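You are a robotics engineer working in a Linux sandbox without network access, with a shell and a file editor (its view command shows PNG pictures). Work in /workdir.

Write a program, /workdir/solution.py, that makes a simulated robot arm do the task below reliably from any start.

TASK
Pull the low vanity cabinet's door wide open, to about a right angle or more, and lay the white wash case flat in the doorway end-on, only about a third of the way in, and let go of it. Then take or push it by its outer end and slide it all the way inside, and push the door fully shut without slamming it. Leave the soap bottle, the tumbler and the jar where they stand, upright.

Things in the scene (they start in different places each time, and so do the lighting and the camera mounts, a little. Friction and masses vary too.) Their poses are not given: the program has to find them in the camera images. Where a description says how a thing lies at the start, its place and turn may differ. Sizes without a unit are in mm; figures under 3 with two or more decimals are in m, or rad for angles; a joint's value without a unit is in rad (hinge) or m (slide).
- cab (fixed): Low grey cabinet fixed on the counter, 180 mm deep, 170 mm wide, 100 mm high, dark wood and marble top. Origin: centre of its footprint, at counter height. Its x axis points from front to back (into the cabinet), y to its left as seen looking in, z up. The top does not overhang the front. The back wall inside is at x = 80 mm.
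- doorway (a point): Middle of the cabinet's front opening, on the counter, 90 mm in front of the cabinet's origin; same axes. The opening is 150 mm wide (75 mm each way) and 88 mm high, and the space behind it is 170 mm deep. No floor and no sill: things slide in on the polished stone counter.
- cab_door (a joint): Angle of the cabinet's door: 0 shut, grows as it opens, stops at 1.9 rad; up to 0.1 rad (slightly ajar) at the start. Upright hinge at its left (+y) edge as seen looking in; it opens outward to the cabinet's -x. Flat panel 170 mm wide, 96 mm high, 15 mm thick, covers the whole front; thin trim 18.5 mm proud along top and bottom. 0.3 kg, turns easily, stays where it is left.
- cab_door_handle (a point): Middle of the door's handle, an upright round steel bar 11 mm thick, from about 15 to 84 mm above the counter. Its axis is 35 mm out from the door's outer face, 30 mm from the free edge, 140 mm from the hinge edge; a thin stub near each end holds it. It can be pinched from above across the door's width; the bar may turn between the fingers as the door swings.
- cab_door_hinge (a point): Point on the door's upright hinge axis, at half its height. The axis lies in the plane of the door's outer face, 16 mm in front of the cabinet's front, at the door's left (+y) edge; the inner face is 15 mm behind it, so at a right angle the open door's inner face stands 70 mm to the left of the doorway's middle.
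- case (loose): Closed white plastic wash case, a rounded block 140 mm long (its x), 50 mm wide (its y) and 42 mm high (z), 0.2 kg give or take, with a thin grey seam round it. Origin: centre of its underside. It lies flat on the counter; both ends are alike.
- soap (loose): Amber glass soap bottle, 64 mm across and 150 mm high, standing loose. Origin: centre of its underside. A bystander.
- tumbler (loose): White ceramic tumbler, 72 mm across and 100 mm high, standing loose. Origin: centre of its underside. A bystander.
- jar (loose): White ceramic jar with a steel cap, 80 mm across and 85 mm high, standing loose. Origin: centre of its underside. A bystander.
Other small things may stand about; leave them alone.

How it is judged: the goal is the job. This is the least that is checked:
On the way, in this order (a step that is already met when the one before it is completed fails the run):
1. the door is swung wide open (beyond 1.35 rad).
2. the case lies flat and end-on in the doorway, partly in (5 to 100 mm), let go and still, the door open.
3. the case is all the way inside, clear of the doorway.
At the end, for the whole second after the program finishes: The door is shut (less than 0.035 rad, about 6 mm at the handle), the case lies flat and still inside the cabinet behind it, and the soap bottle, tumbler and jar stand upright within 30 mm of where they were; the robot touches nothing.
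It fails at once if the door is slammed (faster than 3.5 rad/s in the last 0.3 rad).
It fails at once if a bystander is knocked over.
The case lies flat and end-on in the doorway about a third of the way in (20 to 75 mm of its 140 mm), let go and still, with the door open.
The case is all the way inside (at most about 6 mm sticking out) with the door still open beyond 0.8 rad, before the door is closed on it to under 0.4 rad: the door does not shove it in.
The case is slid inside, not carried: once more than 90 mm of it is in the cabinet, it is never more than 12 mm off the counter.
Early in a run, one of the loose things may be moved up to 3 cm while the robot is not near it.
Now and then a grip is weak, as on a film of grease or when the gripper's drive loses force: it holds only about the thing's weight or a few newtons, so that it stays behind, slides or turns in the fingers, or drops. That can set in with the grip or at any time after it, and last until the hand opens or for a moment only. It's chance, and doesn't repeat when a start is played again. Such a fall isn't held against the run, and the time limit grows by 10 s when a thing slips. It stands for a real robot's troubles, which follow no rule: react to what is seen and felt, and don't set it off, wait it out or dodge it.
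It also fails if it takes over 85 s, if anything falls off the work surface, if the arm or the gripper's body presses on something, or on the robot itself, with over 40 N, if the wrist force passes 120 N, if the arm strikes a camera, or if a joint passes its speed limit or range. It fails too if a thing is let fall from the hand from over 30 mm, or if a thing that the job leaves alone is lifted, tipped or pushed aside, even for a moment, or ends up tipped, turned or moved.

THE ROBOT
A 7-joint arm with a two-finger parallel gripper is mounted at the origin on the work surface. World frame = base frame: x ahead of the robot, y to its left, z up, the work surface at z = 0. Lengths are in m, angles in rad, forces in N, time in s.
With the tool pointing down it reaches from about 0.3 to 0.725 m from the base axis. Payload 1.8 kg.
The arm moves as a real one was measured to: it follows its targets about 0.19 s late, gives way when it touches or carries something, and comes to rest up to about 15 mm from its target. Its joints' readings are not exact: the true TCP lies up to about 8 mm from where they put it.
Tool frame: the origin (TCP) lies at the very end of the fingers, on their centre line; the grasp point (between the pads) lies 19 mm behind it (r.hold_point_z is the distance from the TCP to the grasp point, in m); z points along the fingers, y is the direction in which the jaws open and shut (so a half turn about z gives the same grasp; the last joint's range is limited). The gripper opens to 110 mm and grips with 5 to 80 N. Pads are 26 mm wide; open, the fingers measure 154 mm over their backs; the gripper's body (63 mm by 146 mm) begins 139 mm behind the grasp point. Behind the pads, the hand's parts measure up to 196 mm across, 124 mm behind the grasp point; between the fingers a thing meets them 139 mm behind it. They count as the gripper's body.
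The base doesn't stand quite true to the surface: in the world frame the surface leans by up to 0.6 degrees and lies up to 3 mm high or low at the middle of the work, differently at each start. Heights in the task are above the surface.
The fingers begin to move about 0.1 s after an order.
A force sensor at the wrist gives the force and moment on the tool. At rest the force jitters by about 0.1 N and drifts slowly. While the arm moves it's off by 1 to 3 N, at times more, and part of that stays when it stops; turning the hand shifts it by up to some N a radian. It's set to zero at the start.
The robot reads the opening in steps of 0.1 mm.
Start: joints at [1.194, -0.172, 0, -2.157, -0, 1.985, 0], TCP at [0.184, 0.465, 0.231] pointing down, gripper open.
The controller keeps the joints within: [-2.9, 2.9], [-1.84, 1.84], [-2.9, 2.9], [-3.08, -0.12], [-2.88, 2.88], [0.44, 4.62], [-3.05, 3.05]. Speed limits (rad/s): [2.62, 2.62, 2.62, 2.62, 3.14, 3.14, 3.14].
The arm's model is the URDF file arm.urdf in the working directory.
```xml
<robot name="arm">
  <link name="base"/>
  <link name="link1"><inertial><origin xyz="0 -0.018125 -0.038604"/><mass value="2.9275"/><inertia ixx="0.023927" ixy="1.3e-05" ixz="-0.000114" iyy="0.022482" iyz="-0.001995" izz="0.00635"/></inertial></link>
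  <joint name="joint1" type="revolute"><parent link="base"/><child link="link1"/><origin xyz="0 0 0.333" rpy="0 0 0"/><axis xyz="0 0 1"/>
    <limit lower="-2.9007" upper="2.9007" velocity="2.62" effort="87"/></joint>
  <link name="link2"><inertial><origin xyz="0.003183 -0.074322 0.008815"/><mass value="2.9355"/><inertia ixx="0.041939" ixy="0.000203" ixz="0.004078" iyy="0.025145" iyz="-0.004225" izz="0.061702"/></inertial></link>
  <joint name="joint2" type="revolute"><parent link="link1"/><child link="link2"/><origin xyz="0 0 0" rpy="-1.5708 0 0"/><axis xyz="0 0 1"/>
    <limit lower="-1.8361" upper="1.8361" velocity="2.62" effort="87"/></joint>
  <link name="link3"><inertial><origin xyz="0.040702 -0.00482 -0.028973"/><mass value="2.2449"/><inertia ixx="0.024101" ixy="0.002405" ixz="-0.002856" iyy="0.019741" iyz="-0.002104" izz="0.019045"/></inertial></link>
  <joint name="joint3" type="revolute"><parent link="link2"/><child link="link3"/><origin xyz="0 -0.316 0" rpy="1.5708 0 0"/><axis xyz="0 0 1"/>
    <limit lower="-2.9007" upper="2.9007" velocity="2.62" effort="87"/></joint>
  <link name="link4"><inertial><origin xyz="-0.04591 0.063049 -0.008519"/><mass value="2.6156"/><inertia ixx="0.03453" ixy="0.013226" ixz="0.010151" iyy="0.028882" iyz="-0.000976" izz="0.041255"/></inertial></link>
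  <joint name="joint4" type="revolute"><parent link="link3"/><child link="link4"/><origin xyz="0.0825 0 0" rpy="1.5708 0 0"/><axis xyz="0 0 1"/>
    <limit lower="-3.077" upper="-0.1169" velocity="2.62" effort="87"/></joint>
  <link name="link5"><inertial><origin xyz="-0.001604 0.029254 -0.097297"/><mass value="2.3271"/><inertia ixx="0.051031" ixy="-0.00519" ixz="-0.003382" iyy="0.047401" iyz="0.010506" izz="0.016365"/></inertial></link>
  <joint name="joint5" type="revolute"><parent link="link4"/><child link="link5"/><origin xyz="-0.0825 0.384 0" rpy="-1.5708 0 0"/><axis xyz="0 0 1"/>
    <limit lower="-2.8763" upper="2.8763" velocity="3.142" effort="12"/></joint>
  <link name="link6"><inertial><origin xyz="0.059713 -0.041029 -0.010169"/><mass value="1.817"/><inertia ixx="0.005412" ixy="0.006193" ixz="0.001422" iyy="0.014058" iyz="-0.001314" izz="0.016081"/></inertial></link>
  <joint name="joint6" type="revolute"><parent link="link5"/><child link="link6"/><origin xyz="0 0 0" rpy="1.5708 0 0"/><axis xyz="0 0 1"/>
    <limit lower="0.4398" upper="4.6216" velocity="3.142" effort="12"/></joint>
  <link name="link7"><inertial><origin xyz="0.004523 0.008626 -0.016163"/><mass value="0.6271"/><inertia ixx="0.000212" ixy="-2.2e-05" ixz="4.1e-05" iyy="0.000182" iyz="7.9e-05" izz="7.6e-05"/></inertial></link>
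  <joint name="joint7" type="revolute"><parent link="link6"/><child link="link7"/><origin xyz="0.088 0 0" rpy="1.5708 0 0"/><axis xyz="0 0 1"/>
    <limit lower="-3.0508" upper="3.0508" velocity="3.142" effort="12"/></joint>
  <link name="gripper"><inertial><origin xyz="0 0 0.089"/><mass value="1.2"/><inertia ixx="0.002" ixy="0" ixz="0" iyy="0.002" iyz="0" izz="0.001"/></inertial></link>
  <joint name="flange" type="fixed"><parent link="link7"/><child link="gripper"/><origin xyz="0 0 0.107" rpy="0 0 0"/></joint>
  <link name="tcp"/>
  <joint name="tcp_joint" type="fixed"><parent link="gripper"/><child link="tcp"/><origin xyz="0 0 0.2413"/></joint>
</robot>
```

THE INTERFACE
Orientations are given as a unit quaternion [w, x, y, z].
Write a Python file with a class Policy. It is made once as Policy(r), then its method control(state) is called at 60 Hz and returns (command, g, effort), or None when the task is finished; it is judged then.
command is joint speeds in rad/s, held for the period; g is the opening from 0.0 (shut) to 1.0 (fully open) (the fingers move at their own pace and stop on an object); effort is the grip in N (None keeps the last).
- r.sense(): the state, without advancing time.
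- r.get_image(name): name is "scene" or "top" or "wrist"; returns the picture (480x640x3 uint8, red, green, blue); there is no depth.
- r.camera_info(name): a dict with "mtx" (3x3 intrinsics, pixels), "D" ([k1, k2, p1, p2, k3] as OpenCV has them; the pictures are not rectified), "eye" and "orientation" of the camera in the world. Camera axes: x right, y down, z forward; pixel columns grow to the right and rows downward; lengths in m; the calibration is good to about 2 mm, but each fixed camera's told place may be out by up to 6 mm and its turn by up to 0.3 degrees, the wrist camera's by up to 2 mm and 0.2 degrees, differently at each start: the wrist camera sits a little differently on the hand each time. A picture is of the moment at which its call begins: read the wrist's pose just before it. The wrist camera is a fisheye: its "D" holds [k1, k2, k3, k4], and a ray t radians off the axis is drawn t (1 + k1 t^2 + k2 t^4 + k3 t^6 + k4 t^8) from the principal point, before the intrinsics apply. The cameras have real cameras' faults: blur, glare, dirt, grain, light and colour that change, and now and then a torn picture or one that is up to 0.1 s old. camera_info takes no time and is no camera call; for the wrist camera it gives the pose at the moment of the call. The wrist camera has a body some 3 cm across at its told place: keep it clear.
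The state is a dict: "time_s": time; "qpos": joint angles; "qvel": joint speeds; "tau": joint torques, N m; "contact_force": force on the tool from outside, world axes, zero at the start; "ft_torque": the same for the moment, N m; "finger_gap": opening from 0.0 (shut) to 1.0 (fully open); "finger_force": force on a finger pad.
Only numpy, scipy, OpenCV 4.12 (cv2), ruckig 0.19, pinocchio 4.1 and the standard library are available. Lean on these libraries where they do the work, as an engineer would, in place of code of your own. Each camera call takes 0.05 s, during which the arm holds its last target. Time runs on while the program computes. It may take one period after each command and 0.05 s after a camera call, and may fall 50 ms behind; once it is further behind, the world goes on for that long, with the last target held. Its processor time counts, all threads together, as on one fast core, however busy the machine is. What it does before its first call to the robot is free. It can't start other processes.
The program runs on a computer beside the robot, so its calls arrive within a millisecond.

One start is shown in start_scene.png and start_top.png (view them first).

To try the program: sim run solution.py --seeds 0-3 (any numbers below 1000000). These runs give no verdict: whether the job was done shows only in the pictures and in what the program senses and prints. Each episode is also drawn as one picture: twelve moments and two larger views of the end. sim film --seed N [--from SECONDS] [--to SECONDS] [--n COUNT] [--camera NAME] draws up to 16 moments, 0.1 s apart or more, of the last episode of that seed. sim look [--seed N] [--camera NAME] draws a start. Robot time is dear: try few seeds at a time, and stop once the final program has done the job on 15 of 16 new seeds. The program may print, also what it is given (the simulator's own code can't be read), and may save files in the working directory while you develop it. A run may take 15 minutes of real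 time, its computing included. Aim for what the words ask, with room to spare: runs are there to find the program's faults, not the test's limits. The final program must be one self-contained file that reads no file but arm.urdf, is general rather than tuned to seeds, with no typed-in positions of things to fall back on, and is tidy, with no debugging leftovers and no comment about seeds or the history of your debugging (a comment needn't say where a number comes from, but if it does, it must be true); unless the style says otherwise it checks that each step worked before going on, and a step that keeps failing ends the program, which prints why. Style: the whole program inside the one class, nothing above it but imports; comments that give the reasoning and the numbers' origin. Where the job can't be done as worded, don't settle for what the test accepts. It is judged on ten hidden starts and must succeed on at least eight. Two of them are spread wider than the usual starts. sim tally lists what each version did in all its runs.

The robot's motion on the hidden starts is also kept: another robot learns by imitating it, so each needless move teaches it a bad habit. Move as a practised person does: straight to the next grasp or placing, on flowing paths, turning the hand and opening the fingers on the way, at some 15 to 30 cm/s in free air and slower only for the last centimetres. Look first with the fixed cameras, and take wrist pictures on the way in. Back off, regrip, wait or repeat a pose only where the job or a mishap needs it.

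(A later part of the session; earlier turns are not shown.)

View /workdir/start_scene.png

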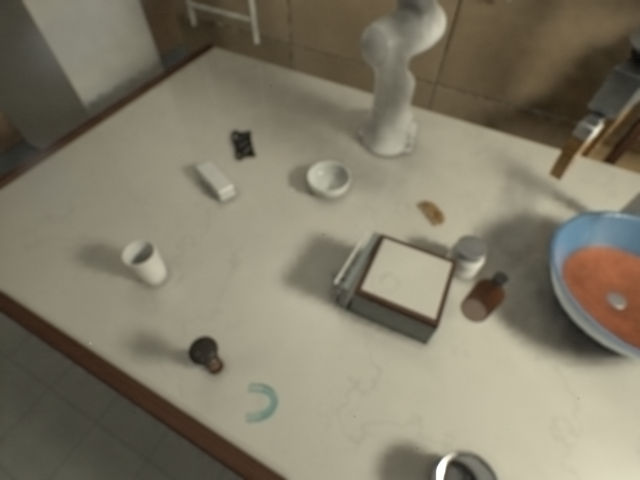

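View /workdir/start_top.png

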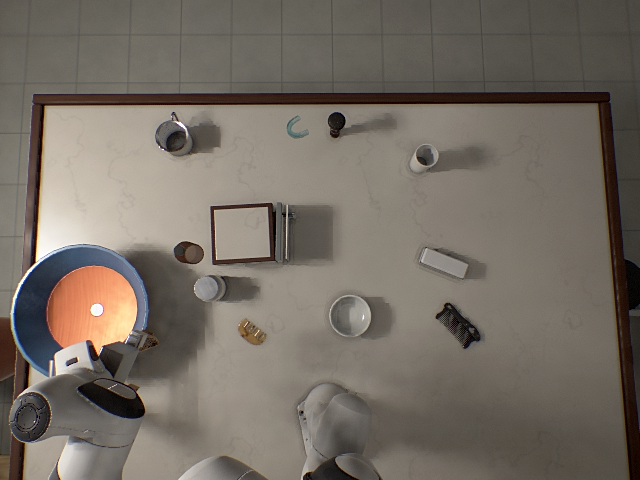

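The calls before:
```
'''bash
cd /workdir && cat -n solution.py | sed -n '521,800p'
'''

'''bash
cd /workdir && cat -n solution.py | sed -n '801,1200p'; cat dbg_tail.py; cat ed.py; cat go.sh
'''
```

```text
   521	            force = np.linalg.norm(self.state["contact_force"])
   522	            if force > self.bump_limit:
   523	                raise RuntimeError(f"the hand met {force:.0f} N")
   524	            if each is not None and each():
   525	                return True
   526	        return False
   527	
   528	    def _settle(self, each=None, tolerance=0.0015):
   529	        """Wait until the hand has caught up with the carrot, at most 0.9 s."""
   530	        def arrived():
   531	            return (each is not None and each()) or np.linalg.norm(self._hand()[:3] - self.carrot[:3]) < tolerance
   532	        yield from self._wait(0.9, arrived)
   533	
   534	    def _rise(self):
   535	        """Up to OVER_Z, along the fingers, as they came in."""
   536	        short = self.floor + self.OVER_Z - self.carrot[2]
   537	        if short > 0.01:
   538	            # Under the cabinet's top or the door's trim the way out is slanted; elsewhere straight up.
   539	            near = self.cab is not None and self._room(self.carrot[[0, 1, 3]], (0, 0.02, 0.02), self._obstacles()[:25]) < 0.06
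   540	            top = self._backed(self.carrot, short / np.cos(self.carrot[4])) if near else self.carrot + [0, 0, short, 0, 0]
   541	            yield from self._go([top], 0.2)
   542	
   543	    def _travel(self, goal, each=None):
   544	        yield from self._rise()
   545	        if self.carrot[2] > 0.2 and np.linalg.norm(goal[:2] - self.carrot[:2]) > 0.3:
   546	            # From the start, stay above the soap bottle for most of the way.
   547	            via = self.carrot + 0.75 * (goal - self.carrot)
   548	            via[2] = max(via[2], 0.185)
   549	            yield from self._go([via], self.FAST, each)
   550	        yield from self._go([goal], self.FAST, each)
   551	
   552	    def _grip(self, width, effort, complaint):
   553	        """Close as the hand arrives, and check that something of that width is held."""
   554	        yield from self._settle(tolerance=0.003)
   555	        self.gap, self.effort = 0.0, effort
   556	        yield from self._wait(0.2)
   557	        widths = []
   558	
   559	        def closed():
   560	            widths.append(self._opening())
   561	            return len(widths) > 4 and widths[-5] - widths[-1] < 0.0005
   562	
   563	        yield from self._wait(1.0, closed)
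   564	        if abs(widths[-1] - width) > 0.006:
   565	            raise RuntimeError(f"{complaint} (opening {1000 * widths[-1]:.0f} mm)")
   566	
   567	    def _release(self, gap):
   568	        self.gap = gap
   569	        yield from self._wait(0.6, lambda: self._opening() > gap - 0.012)
   570	
   571	    def _force_watch(self, direction, limit):
   572	        """A test for resistance along direction, counted from now, as the sensor's zero wanders."""
   573	        zero = self.state["contact_force"].copy()
   574	        return lambda: (zero - self.state["contact_force"]) @ direction > limit
   575	
   576	    def _halt(self):
   577	        """Drop the rest of the path and stay where the hand is."""
   578	        self.carrot = self._hand()
   579	        self.trail = np.tile(self.carrot, (len(self.window), 1))
   580	        self.q_ref = self.q_carrot = self._solve_ik(self.state["qpos"], self.carrot)
   581	        self.past = [self.q_ref] * (self.DELAY + 1)
   582	        self.v_ref, self.a_ref, self.integral = np.zeros((3, 7))
   583	        # Whatever presses on the hand now must not stop it from getting away.
   584	        self.bump_limit = max(self.BUMP_FORCE, np.linalg.norm(self.state["contact_force"]) + 15)
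   585	
   586	    def _advance_path(self):
   587	        self.trail = np.vstack([self.trail[1:], self.carrot])
   588	        self.q_carrot = self._solve_ik(self.q_carrot, self.carrot)
   589	        q = self._solve_ik(self.q_ref, self.window @ self.trail)
   590	        v = (q - self.q_ref) / self.DT
   591	        self.a_ref = (v - self.v_ref) / self.DT
   592	        self.q_ref, self.v_ref, self.past = q, v, self.past[1:] + [q]
   593	        if np.linalg.norm(self.state["contact_force"]) < 10:
   594	            self.bump_limit = self.BUMP_FORCE
   595	
   596	    def _servo(self):
   597	        """Joint speeds that put the arm's own target where it must be for the arm to follow q_ref.
   598	
   599	        The target leads by the stretch that the arm's springs need for inertia, damping and
   600	        friction. The delay allows only gentle feedback on top of that.
   601	        """
   602	        q, v = self.q_ref, self.v_ref
   603	        jac = pin.computeFrameJacobian(self.model, self.data, q, self.flange, pin.LOCAL_WORLD_ALIGNED)
   604	        stiffness = jac.T * self.FLANGE_STIFFNESS @ jac + np.diag(self.JOINT_STIFFNESS)
   605	        torque = (pin.rnea(self.model, self.data, q, v, self.a_ref) + self.ROTOR_INERTIA * self.a_ref
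   606	                  + jac.T * self.FLANGE_DAMPING @ jac @ v + self.JOINT_DAMPING * v + self.FRICTION * np.tanh(v / 0.01))
   607	        error = self.past[0] - self.state["qpos"]
   608	        self.integral = np.clip(self.integral + 4.0 * self.DT * np.clip(error, -0.01, 0.01), -0.025, 0.025)
   609	        speed_error = (self.past[1] - self.past[0]) / self.DT - self.state["qvel"]
   610	        wanted = q + np.linalg.solve(stiffness, torque) + 0.7 * error + 0.1 * speed_error + self.integral
   611	        wanted = np.clip(wanted, self.model.lowerPositionLimit + 0.04, self.model.upperPositionLimit - 0.04)
   612	        # Joints 1 to 6 slow down together, which keeps the fingertips on their line.
   613	        command = (wanted - self.target) / self.DT
   614	        command[:6] /= max(1, np.abs(command[:6]).max() / self.TARGET_SPEED)
   615	        command[6] = np.clip(command[6], -self.TARGET_SPEED, self.TARGET_SPEED)
   616	        self.target += command * self.DT
   617	        return command
   618	
   619	    def _jacobian(self, q):
   620	        """The TCP's Jacobian and its damped inverse, which is reluctant to swing the elbow (joint 3)."""
   621	        jac = pin.computeFrameJacobian(self.model, self.data, q, self.tcp, pin.LOCAL_WORLD_ALIGNED)
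   622	        weighted = jac.T * np.array([1, 1, 0.05, 1, 1, 1, 1])[:, None]
   623	        return jac, weighted @ np.linalg.inv(jac @ weighted + 1e-4 * np.eye(6))
   624	
   625	    def _solve_ik(self, q, pose):
   626	        """Newton steps from q; the spare freedom brings the elbow back up."""
   627	        rot = self._lean(pose) @ pin.rpy.rpyToMatrix(np.pi, -pose[4], pose[3])
   628	        for _ in range(3):
   629	            frame = self._frame(q)
   630	            jac, inverse = self._jacobian(q)
   631	            drift = np.array([0, 0, -0.004 * q[2], 0, 0, 0, 0])
   632	            q = q + drift + inverse @ (np.r_[pose[:3] - frame.translation, pin.log3(rot @ frame.rotation.T)] - jac @ drift)
   633	            q[3] = min(q[3], -0.6)  # the elbow is straight at -0.47, and must not snap through
   634	        return q
   635	
   636	    @staticmethod
   637	    def _lean(place):
   638	        """An extra lean of the hand at the ends of the 0.3 to 0.725 m reach, which spares the elbow."""
   639	        radius = np.hypot(place[0], place[1])
   640	        outward = np.clip(2.5 * (0.345 - radius), 0, 0.25) - np.clip(2 * (radius - 0.725), 0, 0.2)
   641	        return pin.exp3(outward / radius * np.array([-place[1], place[0], 0]))
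   642	
   643	    def _reachable(self, pose):
   644	        """Whether the hand gets to pose with joint 7 off its stop and the elbow short of straight."""
   645	        q = self.q_carrot
   646	        for between in np.linspace(self.carrot, pose, 12):
   647	            q = self._solve_ik(q, between)
   648	        return abs(q[6]) < 2.97 and -3.0 < q[3] < -0.7
   649	
   650	    def _frame(self, q):
   651	        pin.framesForwardKinematics(self.model, self.data, q)
   652	        return self.data.oMf[self.tcp].copy()
   653	
   654	    def _hand(self):
   655	        frame = self._frame(self.state["qpos"])
   656	        _, pitch, yaw = pin.rpy.matrixToRpy(self._lean(frame.translation).T @ frame.rotation)
   657	        bearing = self.state["qpos"][0] - self.state["qpos"][6]  # picks the right turn of yaw
   658	        return np.r_[frame.translation, bearing + (yaw - bearing + np.pi) % (2 * np.pi) - np.pi, -pitch]
   659	
   660	    def _opening(self):
   661	        return self.state["finger_gap"] * self.MAX_GAP
   662	
   663	    # ------------------------------------------------------------------ geometry
   664	
   665	    @staticmethod
   666	    def _place(pose, points):
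   667	        """Plane points of the frame at pose (x, y, yaw), in the world; broadcasts."""
   668	        points = np.asarray(points)
   669	        c, s = np.cos(pose[..., 2]), np.sin(pose[..., 2])
   670	        x, y = points[..., 0], points[..., 1]
   671	        return np.stack([pose[..., 0] + c * x - s * y, pose[..., 1] + s * x + c * y], -1)
   672	
   673	    @staticmethod
   674	    def _local(pose, points):
   675	        """The inverse of _place."""
   676	        c, s = np.cos(pose[2]), np.sin(pose[2])
   677	        return (points - pose[:2]) @ np.array([[c, -s], [s, c]])
   678	
   679	    @staticmethod
   680	    def _grid(xs, ys):
   681	        return np.dstack(np.meshgrid(xs, ys, indexing="ij"))
   682	
   683	    @staticmethod
   684	    def _heading(pose, size=2):
   685	        yaw = pose[2] if len(pose) == 3 else pose[3]
   686	        return np.array([np.cos(yaw), np.sin(yaw), 0])[:size]
   687	
   688	    @staticmethod
   689	    def _end_on(yaw, near):
   690	        """yaw, give or take half turns, as close to near as can be."""
   691	        return near + (yaw - near + np.pi / 2) % np.pi - np.pi / 2
   692	
   693	    def _pose(self, frame, x, y, height, tilt):
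   694	        """The hand pose at a point of a thing's frame, facing along that frame's x."""
   695	        return np.r_[self._place(frame, (x, y)), self.floor + height, frame[2], tilt]
   696	
   697	    def _backed(self, pose, distance):
   698	        """pose, drawn back along the fingers."""
   699	        return pose + distance * np.r_[-np.sin(pose[4]) * self._heading(pose), np.cos(pose[4]), 0, 0]
   700	
   701	    def _door_frame(self, angle, cab=None):
   702	        """Origin at the hinge; it has the cabinet's axes when shut, and turns clockwise as it opens."""
   703	        cab = self.cab if cab is None else cab
   704	        turned = np.r_[self._place(cab, self.PIVOT), cab[2] - angle]
   705	        return np.r_[self._place(turned, np.subtract(self.HINGE, self.PIVOT)), turned[2]]
   706	
   707	    # ------------------------------------------------------------------ finding things
   708	
   709	    def _find_cabinet(self, view):
   710	        """Match the dark frame round the marble; the door tells which side is the front."""
   711	        boxes = ((self.MARBLE_HALF, 1), (self.CAB_HALF, -1))
   712	        rough, _ = self._match(view, np.array([0.5, 0, 0]), self.CAB_TOP, boxes, 0.45, np.arange(-0.8, 0.8, 0.06), 0.004)
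   713	        options = []
   714	        for quarter in (-2, -1, 0, 1):
   715	            cab, score = self._match(view, rough + [0, 0, quarter * np.pi / 2], self.CAB_TOP, boxes, 0.012,
   716	                                     np.arange(-0.05, 0.051, 0.01), 0.001)
   717	            angle, door_score = self._match_door(view, cab, np.arange(0, 0.15, 0.005))
   718	            options.append((score * door_score, cab, angle))
   719	        score, cab, angle = max(options, key=lambda option: option[0])
   720	        if score < 0.5:
   721	            raise RuntimeError("the top camera does not find the cabinet")
   722	        self.cab, self.door = cab, angle
   723	
   724	    def _find_case(self, view):
   725	        boxes = ((self.CASE_HALF, 0),)
   726	        rough, score = self._match(view, np.array([0.5, 0, 0]), self.CASE_TOP, boxes, 0.5, np.arange(-1.57, 1.57, 0.07), 0.003)
   727	        if score < 0.35:
   728	            raise RuntimeError("the top camera does not find the case")
   729	        self.case, _ = self._match(view, rough, self.CASE_TOP, boxes, 0.008, np.arange(-0.06, 0.061, 0.02), 0.001)
   730	
   731	    def _find_tumbler(self, view, near=None):
   732	        """The best rim before the cabinet's front, where the hand works low; near limits the search."""
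   733	        centre, span = (self._place(self.cab, (-0.40, -0.03)), 0.25) if near is None else (near, 0.04)
   734	        res, frame = 0.002, np.r_[centre, self.cab[2]]
   735	        m = round(span / res)
   736	        edges = self._edges(view, frame, self.TUMBLER_TOP, m + 20, res, signed=False)[..., :2]
   737	        angles = np.arange(48) * np.pi / 24
   738	        score = 0
   739	        for a in angles:
   740	            i, j = (20 + round((self.TUMBLER_RADIUS - 0.001) * f(a) / res) for f in (np.cos, np.sin))
   741	            score = score + edges[i:i + 2 * m + 1, j:j + 2 * m + 1] @ np.float32([np.cos(2 * a), np.sin(2 * a)])
   742	        _, top, _, (j, i) = cv2.minMaxLoc(score / len(angles))
   743	        if top > (0.45 if near is None else 0.55):
   744	            self.tumbler = self._place(frame, ((i - m) * res, (j - m) * res))
   745	
   746	    def _update_loose_things(self):
   747	        """Loose things may have been moved by up to 3 cm; what the arm hides keeps its old place.
   748	
   749	        Returns whether the case was seen.
   750	        """
   751	        view = self._look("top")
   752	        self._find_tumbler(view, near=self.tumbler)
   753	        case, score = self._match(view, self.case, self.CASE_TOP, ((self.CASE_HALF, 0),), 0.04, np.arange(-0.2, 0.21, 0.05), 0.002)
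   754	        if score > 0.55 and not self.case_seen:
   755	            self.case = case
   756	        return score > 0.55
   757	
   758	    def _look_due(self):
   759	        return self.state["time_s"] > self.last_look + 0.19
   760	
   761	    def _look_until(self, look, fixes, count, complaint):
   762	        """Go on looking until there are count fixes; mostly they were got on the way."""
   763	        if len(fixes) < count:
   764	            yield from self._wait(1.2, lambda: look() or len(fixes) >= count)
   765	        if not fixes:
   766	            self.lost = True
   767	            raise RuntimeError(complaint)
   768	
   769	    def _fix_cabinet(self, fixes):
   770	        """Correct cabinet, counter height and door from a wrist picture.
   771	
   772	        The median of the last three fixes outvotes a torn or stale picture.
   773	        """
   774	        view, cab = self._look("wrist"), self.cab
   775	        if self.door < 0.3:  # further open, the camera faces away from the cabinet
   776	            rough, _ = self._match(view, cab, self.CAB_TOP, ((self.MARBLE_HALF, 1),), 0.034,
   777	                                   np.arange(-0.06, 0.061, 0.03), 0.002)
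   778	            fit = self._fit_marble(view, self._snap_to_front(view, rough))
   779	            if fit is not None:
   780	                cab, view["floor"] = fit[:3], fit[3]
   781	            elif self.door < 0.15:
   782	                return
   783	        angles = np.arange(max(self.door - 0.8, -0.02), min(self.door + 0.3, 1.92), 0.005)
   784	        angle, score = self._match_door(view, cab, angles)
   785	        if score > 0.75:
   786	            fixes.append(np.r_[cab, view["floor"], angle])
   787	            fix = np.median(fixes[-3:], axis=0)
   788	            # What the top camera got wrong about the cabinet, it got wrong about the rest too.
   789	            shift = fix[:2] - self.cab[:2]
   790	            self.top_shift += shift
   791	            for thing in (self.case, self.tumbler):
   792	                if thing is not None and not self.case_seen:
   793	                    thing[:2] += shift
   794	            self.cab, self.floor, self.door = fix[:3], fix[3], fix[4]
   795	
   796	    def _snap_to_front(self, view, cab):
   797	        """Shift cab along its depth to the first dark step in front of the marble.
   798	
   799	        Without this the door's white trim, 47 mm further out, can pass for the marble's edge.
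   800	        """
```

```text
   801	        xs = np.arange(0.0, -0.13, -0.001)
   802	        strip = self._sample(view, self._place(cab, self._grid(xs, np.linspace(-0.06, 0.06, 20))), self.CAB_TOP)
   803	        fall = np.nan_to_num(strip[:-6] - strip[6:]).mean(1)
   804	        first = np.argmax(fall > 0.5 * fall.max())
   805	        edge = xs[first + np.argmax(fall[first:first + 7]) + 3]
   806	        return np.r_[self._place(cab, (edge + self.MARBLE_HALF[0], 0)), cab[2]]
   807	
   808	    def _fix_case(self, fixes):
   809	        view, boxes = self._look("wrist"), ((self.CASE_HALF, 0),)
   810	        rough, _ = self._match(view, self.case, self.CASE_TOP, boxes, 0.05, np.arange(-0.35, 0.36, 0.05), 0.002)
   811	        case, score = self._match(view, rough, self.CASE_TOP, boxes, 0.004, np.arange(-0.04, 0.041, 0.02), 0.001)
   812	        if self.tumbler is not None:
   813	            self._find_tumbler(view, near=self.tumbler)
   814	        if score > 0.3:
   815	            fixes.append(case)
   816	            self.case_seen = True
   817	            self.case = np.median(fixes[-3:], axis=0)
   818	
   819	    def _check_case_inside(self):
   820	        """Find the seam on the case's outer end: a cross line that is no wider than the case.
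   821	
   822	        The end's lower edge may be taken for it, which reads up to 8 mm too far out.
   823	        """
   824	        frame, n = np.r_[self._place(self.cab, (-0.125, 0)), self.cab[2]], 85
   825	        across = self._edges(self._look("wrist"), frame, 0.021, n, 0.001, signed=False)[..., 0]
   826	        line, beside = cv2.blur(across, (37, 3)), np.maximum(cv2.blur(across, (17, 3)), 0)
   827	        score = line[:, n - 30:n + 31] - np.maximum(beside[:, n - 72:n - 11], beside[:, n + 12:n + 73])
   828	        _, top, _, (j, i) = cv2.minMaxLoc(score)
   829	        end = np.array([-0.125 + 0.001 * (i - n), 0.001 * (j - 30)])
   830	        if top > 0.6 and end[0] < -self.CAB_HALF[0] - 0.004:
   831	            self.case = np.r_[self._place(self.cab, end + [self.CASE_HALF[0], 0]), self.cab[2]]
   832	            raise RuntimeError(f"the case still sticks out about {1000 * (-self.CAB_HALF[0] - end[0]):.0f} mm")
   833	
   834	    # ------------------------------------------------------------------ pictures
   835	
   836	    def _look(self, name, frames=1):
   837	        """A view: the camera's calibration and its log brightness, NaN where the hand is in the way."""
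   838	        self.state = self.r.sense()
   839	        self.last_look = self.state["time_s"]
   840	        view = dict(self.r.camera_info(name), fisheye=name == "wrist", floor=self.floor)
   841	        if name == "top":
   842	            view["eye"] = view["eye"] + np.r_[self.top_shift, self.floor]
   843	        else:  # fits made on the move were seen to trail the hand by about 15 ms
   844	            view["eye"] = view["eye"] - 0.015 * self._jacobian(self.state["qpos"])[0][:3] @ self.state["qvel"]
   845	        view["rot"] = Rotation.from_quat(view["orientation"], scalar_first=True).as_matrix()
   846	        greys = [cv2.cvtColor(self.r.get_image(name), cv2.COLOR_RGB2GRAY) for _ in range(frames)]
   847	        grey = (np.median(greys, axis=0) if frames > 1 else greys[0]).astype(np.float32)
   848	        # Logs make contrast the same in any light; the offset calms the grain in the dark.
   849	        view["grey"] = cv2.log(grey + (0.08 * float(grey.mean()) + 1))
   850	        if name == "wrist":
   851	            mask = np.zeros(grey.shape, np.uint8)
   852	            mask[422:] = 1  # the gripper's body fills the picture from about row 432 down
   853	            frame, half = self._frame(self.state["qpos"]), self._opening() / 2
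   854	            for side in (-1, 1):
   855	                corners = np.array([(x, side * (half + out), -up) for x in (-self.PAD_HALF, self.PAD_HALF)
   856	                                    for out, up in ((0, 0), (0.004, 0), (0, 0.14), (0.026, 0.08), (0.05, 0.12))])
   857	                u, v = self._project(view, corners @ frame.rotation.T + frame.translation)
   858	                hull = cv2.convexHull(np.c_[u, v].astype(np.int32))
   859	                cv2.fillConvexPoly(mask, hull, 1)
   860	                cv2.polylines(mask, [hull], True, 1, 12)
   861	            view["grey"][mask > 0] = np.nan
   862	        return view
   863	
   864	    @staticmethod
   865	    def _project(view, points):
   866	        cam = (points - view["eye"]) @ view["rot"]
   867	        x, y, z = cam[..., 0], cam[..., 1], np.maximum(cam[..., 2], 1e-3)
   868	        k, mtx = view["D"], view["mtx"]
   869	        if view["fisheye"]:
   870	            r = np.hypot(x, y) + 1e-9
   871	            t = np.minimum(np.arctan2(r, z), 0.9)  # 0.9 rad is already outside the picture
   872	            t2 = t * t
   873	            scale = t * (1 + t2 * (k[0] + t2 * (k[1] + t2 * (k[2] + t2 * k[3])))) / r
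   874	        else:
   875	            r2 = (x * x + y * y) / (z * z)
   876	            scale = (1 + r2 * (k[0] + r2 * (k[1] + r2 * k[4]))) / z
   877	        return np.float32(mtx[0, 0] * x * scale + mtx[0, 2]), np.float32(mtx[1, 1] * y * scale + mtx[1, 2])
   878	
   879	    def _sample(self, view, xy, height):
   880	        """Log brightness at a 2-D array of points at one height; NaN where they cannot be seen."""
   881	        points = np.dstack([xy, np.full(xy.shape[:2], view["floor"] + height)])
   882	        values = cv2.remap(view["grey"], *self._project(view, points), cv2.INTER_LINEAR, borderValue=np.nan)
   883	        values[np.hypot(xy[..., 0], xy[..., 1]) > 0.88] = np.nan  # well out of the arm's reach
   884	        if height < self.CAB_TOP / 2:  # low things are hidden by the cabinet's top
   885	            eye = view["eye"]
   886	            share = (self.CAB_TOP - height) / (eye[2] - view["floor"] - height)
   887	            over = np.abs(self._local(self.cab, xy + share * (eye[:2] - xy)))
   888	            values[(over[..., 0] < self.CAB_HALF[0] + 0.004) & (over[..., 1] < self.CAB_HALF[1] + 0.004)] = np.nan
   889	        return values
   890	
   891	    def _edges(self, view, frame, height, n, res, signed):
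   892	        """An edge map of the plane at height, 2n + 1 cells square, in frame's axes.
   893	
   894	        Signed: the gradient's direction. Unsigned, for white things on the white counter: the
   895	        doubled angle, which is the same for light and dark edges, and a third layer that marks
   896	        what is not blank. Strength saturates, so that shape counts rather than contrast.
   897	        """
   898	        axis = np.arange(-n, n + 1) * res
   899	        flat = self._sample(view, self._place(frame, self._grid(axis, axis)), height)
   900	        gx, gy = np.nan_to_num(np.gradient(cv2.GaussianBlur(flat, (5, 5), 0.7), np.float32(res / 0.002)))
   901	        if signed:
   902	            return np.dstack([gx, gy]) / (np.hypot(gx, gy) + 0.1)[..., None]
   903	        tensor = cv2.GaussianBlur(np.dstack([gx * gx - gy * gy, 2 * gx * gy, gx * gx + gy * gy]), (0, 0), 0.0015 / res)
   904	        return tensor / (tensor[..., 2:] + np.float32([0.02, 0.02, 0.05]) ** 2)
   905	
   906	    def _match(self, view, pose, height, boxes, span, turns, res):
   907	        """Best pose, within span and turns of pose, of concentric rectangles, and its score (0 to 1).
   908	
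   909	        A box is (half sizes, sign): 1 if lighter inside, -1 if darker, 0 if either, but blank
   910	        inside. The score is the geometric mean over the sides, so all of them have to show.
   911	        """
   912	        signed = boxes[0][1] != 0
   913	        m = round(span / res)
   914	        n = m + int(np.max([half for half, _ in boxes]) / res) + 2
   915	        big = int(n * min(1.42, 1.02 + np.abs(turns).max()))
   916	        edges = self._edges(view, pose, height, big, res, signed)
   917	        best = (pose, 0.0)
   918	
   919	        def around(layer, i=0, j=0):
   920	            return layer[n + i - m:n + i + m + 1, n + j - m:n + j + m + 1]
   921	
   922	        for turn in turns:
   923	            c, s = np.cos(turn), np.sin(turn)
   924	            warp = np.array([[c, s, big - n * (c + s)], [-s, c, big - n * (c - s)]])
   925	            turned = cv2.warpAffine(edges, warp, (2 * n + 1,) * 2, flags=cv2.INTER_LINEAR | cv2.WARP_INVERSE_MAP)
   926	            if signed:
   927	                across = turned @ np.float32([c, s]), turned @ np.float32([-s, c])
   928	            else:
   929	                doubled = turned @ np.float32([c * c - s * s, 2 * c * s, 0])
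   930	                across = doubled, -doubled
   931	            logs = []
   932	            for half, sign in boxes:
   933	                for ax in (0, 1):
   934	                    # A long side counts as two halves.
   935	                    shifts = (-1, 1) if half[1 - ax] > 0.05 else (0,)
   936	                    reach = int(0.9 * half[1 - ax] / len(shifts) / res)
   937	                    line = cv2.blur(across[ax], (2 * reach + 1, 1) if ax == 0 else (1, 2 * reach + 1))
   938	                    for side in (-1, 1):
   939	                        edge = np.log(np.maximum(line * (-side * sign if signed else 1), 0) + 0.1)
   940	                        for shift in shifts:
   941	                            at = (round(side * half[ax] / res), shift * reach)
   942	                            logs.append(around(edge, *(at[::-1] if ax else at)))
   943	            score = np.exp(sum(logs) / len(logs))
   944	            if not signed:
   945	                inner = [2 * int((h - 0.014) / res) + 1 for h in boxes[0][0]]
   946	                score *= 1 - around(cv2.blur(turned[..., 2], inner[::-1]))
   947	            _, top, _, (j, i) = cv2.minMaxLoc(score)
   948	            if top > best[1]:
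   949	                frame = pose + [0, 0, turn]
   950	                best = np.r_[self._place(frame, ((i - m) * res, (j - m) * res)), frame[2]], top
   951	        return best
   952	
   953	    def _fit_marble(self, view, cab):
   954	        """Sub-pixel fit of the marble's outline: (x, y, yaw, counter height), or None.
   955	
   956	        The height follows from the marble's apparent width.
   957	        """
   958	        offsets = np.arange(-0.006, 0.0061, 0.0005)
   959	        along = np.linspace(-0.066, 0.066, 48)
   960	        points, edges = [], []
   961	        for ax in (0, 1):
   962	            for side in (-1, 1):
   963	                grid = self._grid(side * (self.MARBLE_HALF[ax] + offsets), along)
   964	                strip = np.exp(self._sample(view, self._place(cab, grid[..., ::-1] if ax else grid), self.CAB_TOP))
   965	                for profile, middle in zip(strip.reshape(-1, 8, 6).mean(2).T, along.reshape(8, 6).mean(1)):
   966	                    if np.isnan(profile).any() or profile[:5].mean() < 1.25 * profile.min():
   967	                        continue
   968	                    fall = np.maximum(-np.gradient(profile), 0) ** 3
   969	                    edge = side * (self.MARBLE_HALF[ax] + fall @ offsets / fall.sum())
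   970	                    points.append((middle, edge) if ax else (edge, middle))
   971	                    edges.append((ax, side))
   972	        if min(edges.count(edge) for edge in ((0, -1), (1, -1), (1, 1))) < 2:
   973	            return None
   974	        axes, sides = np.array(edges).T
   975	        eye = view["eye"]
   976	        rays = (self._place(cab, points) - eye[:2]) / (eye[2] - view["floor"] - self.CAB_TOP)
   977	
   978	        def misfit(p):
   979	            local = self._local(p, eye[:2] + rays * (eye[2] - p[3] - self.CAB_TOP))
   980	            return local[np.arange(len(axes)), axes] - sides * np.take(self.MARBLE_HALF, axes)
   981	
   982	        fit = least_squares(misfit, np.r_[cab, view["floor"]], loss="soft_l1", f_scale=0.0005, max_nfev=12)
   983	        return fit.x if np.median(np.abs(fit.fun)) < 0.001 and abs(fit.x[3]) < 0.02 else None
   984	
   985	    def _match_door(self, view, cab, angles):
   986	        """The angle at which the white trim and the panel's top edges show best, and its score."""
   987	        frames = np.array([self._door_frame(angle, cab) for angle in angles])[:, None]
   988	        along = np.linspace(-0.160, -0.030, 24)
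   989	
   990	        def line(x, height):
   991	            return self._sample(view, self._place(frames, np.c_[np.full(24, x), along]), height)
   992	
   993	        def strength(contrast):
   994	            return np.sqrt(np.maximum(np.nan_to_num(contrast).reshape(-1, 4, 6).mean(2), 0)).mean(1)
   995	
   996	        def either(contrast):
   997	            return strength(contrast) + strength(-contrast)
   998	
   999	        trim = [line(-0.0165, self.TRIM_TOP) - line(x, self.TRIM_TOP) for x in (-0.0115, -0.0225)]
  1000	        edges = [either(line(face + 0.0022, 0.098) - line(face - 0.0022, 0.098)) for face in (0.0, 0.015)]
  1001	        # Near shut, the white trim stands out against the cabinet's shadow. Further open it can
  1002	        # vanish against the counter, and the panel's top, an even grey band, counts for more.
  1003	        near_shut = sum(map(strength, trim)) + sum(edges) / 2
  1004	        further = (sum(map(either, trim)) - either(line(0.0035, 0.098) - line(0.0115, 0.098))) / 2 + 2 * np.sqrt(edges[0] * edges[1])
  1005	        score = np.where(angles < 0.3, near_shut, further)
  1006	        return angles[np.argmax(score)], score.max()


import pickle, os, time
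_P = Policy
class Policy(_P):
    def __init__(s, r):
        s.LOG=[]; s.VIEWS=[]; s.EV=[]
        class R:
            hold_point_z=r.hold_point_z
            sense=staticmethod(r.sense); camera_info=staticmethod(r.camera_info)
            @staticmethod
            def get_image(n):
                st=r.sense(); info=r.camera_info(n); im=r.get_image(n)
                s.VIEWS.append(dict(name=n,st=st,info=info,img=im,step=s.stepname,cab=s.cab,door=s.door,floor=s.floor,case=None if s.case is None else s.case.copy())); return im
        s.stepname=''
        _P.__init__(s,R)
    def ev(s,*a): s.EV.append('%.2f '%s.state['time_s']+' '.join(np.array2string(np.round(x,4),suppress_small=True) if not isinstance(x,str) and x is not None else str(x) for x in a))
    def control(s,st):
        try: out=_P.control(s,st)
        except Exception:
            import traceback; traceback.print_exc(); out=None
        s.LOG.append(np.r_[st['time_s'],s._hand(),s.window@s.trail,st['contact_force'],st['finger_gap']*.11,st['finger_force'],st['qpos'],s.q_ref])
        if out is None:
            fn='data/r_%d.pkl'%(time.time()*1e3%1e10); pickle.dump((np.array(s.LOG),s.VIEWS,s.EV),open(fn,'wb')); print(fn)
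        return out
    def _fix_cabinet(s,f):
        n=len(f); _P._fix_cabinet(s,f); s.ev('cab',f[-1] if len(f)>n else None,'z',s._hand()[2],'sc',s.dsc)
    def _match_door(s,*a):
        o=_P._match_door(s,*a); s.dsc=o[1]; return o
    def _match(s,*a,**k):
        o=_P._match(s,*a,**k); s.msc=o[1]; return o
    def _fix_case(s,f,*a,**k):
        n=len(f); _P._fix_case(s,f,*a,**k); s.ev('case',f[-1] if len(f)>n else None,s._local(s.cab,s.case[:2]),'z',s._hand()[2],'sc',s.msc)
    def _find_tumbler(s,*a,**k):
        _P._find_tumbler(s,*a,**k); s.ev('tumbler',s.tumbler,'cab',s.cab,s.door,'case',s.case)
    def _low_route(s,g,gr):
        o=_P._low_route(s,g,gr); s.ev('route',gr,None if o is None else s._room(o,s._case_box(),s._obstacles()).min()); return o
def _wrap(n):
    f=getattr(_P,n)
    def g(s,*a,**k):
        s.ev('>>',n); s.stepname=n if n not in('_grip','_release') else s.stepname
        return (yield from f(s,*a,**k))
    setattr(Policy,n,g)
for n in '_open_door _pick_case _carry_case _push_case _shut_door _get_clear _grip _release _set_down'.split(): _wrap(n)
def _cci(s):
    try: _P._check_case_inside(s)
    finally: s.ev('inside',*s.dbg)
Policy._check_case_inside=_cci
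def _ult(s):
    o=_P._update_loose_things(s); s.ev("topcase",s.case,s.msc); return o
Policy._update_loose_things=_ult
s=open('solution.py').read()
def rep(a,b):
    global s
    assert s.count(a)>=1,a
    s=s.replace(a,b)
def between(a,b,new):
    global s
    i=s.index(a); j=s.index(b,i); s=s[:i]+new+s[j:]
def save(): open('solution.py','w').write(s)
#!/bin/bash
cat solution.py dbg_tail.py $2 > dev.py; sim run dev.py --seeds $1 > run.log 2>&1
python3 - <<'P'
import re,os
t=open('run.log').read()
for blk in re.split(r'(?=^seed \d+:)',t,flags=re.M):
    m=re.match(r'seed (\d+):',blk); f=re.search(r'data/r_\S+',blk)
    if m and f: os.rename(f[0],f'data/run{m[1]}.pkl')
print(re.sub(r' *data/r_\S+\n|  printed:\n| \(forces smoothed.*?\)','',t))
P
```

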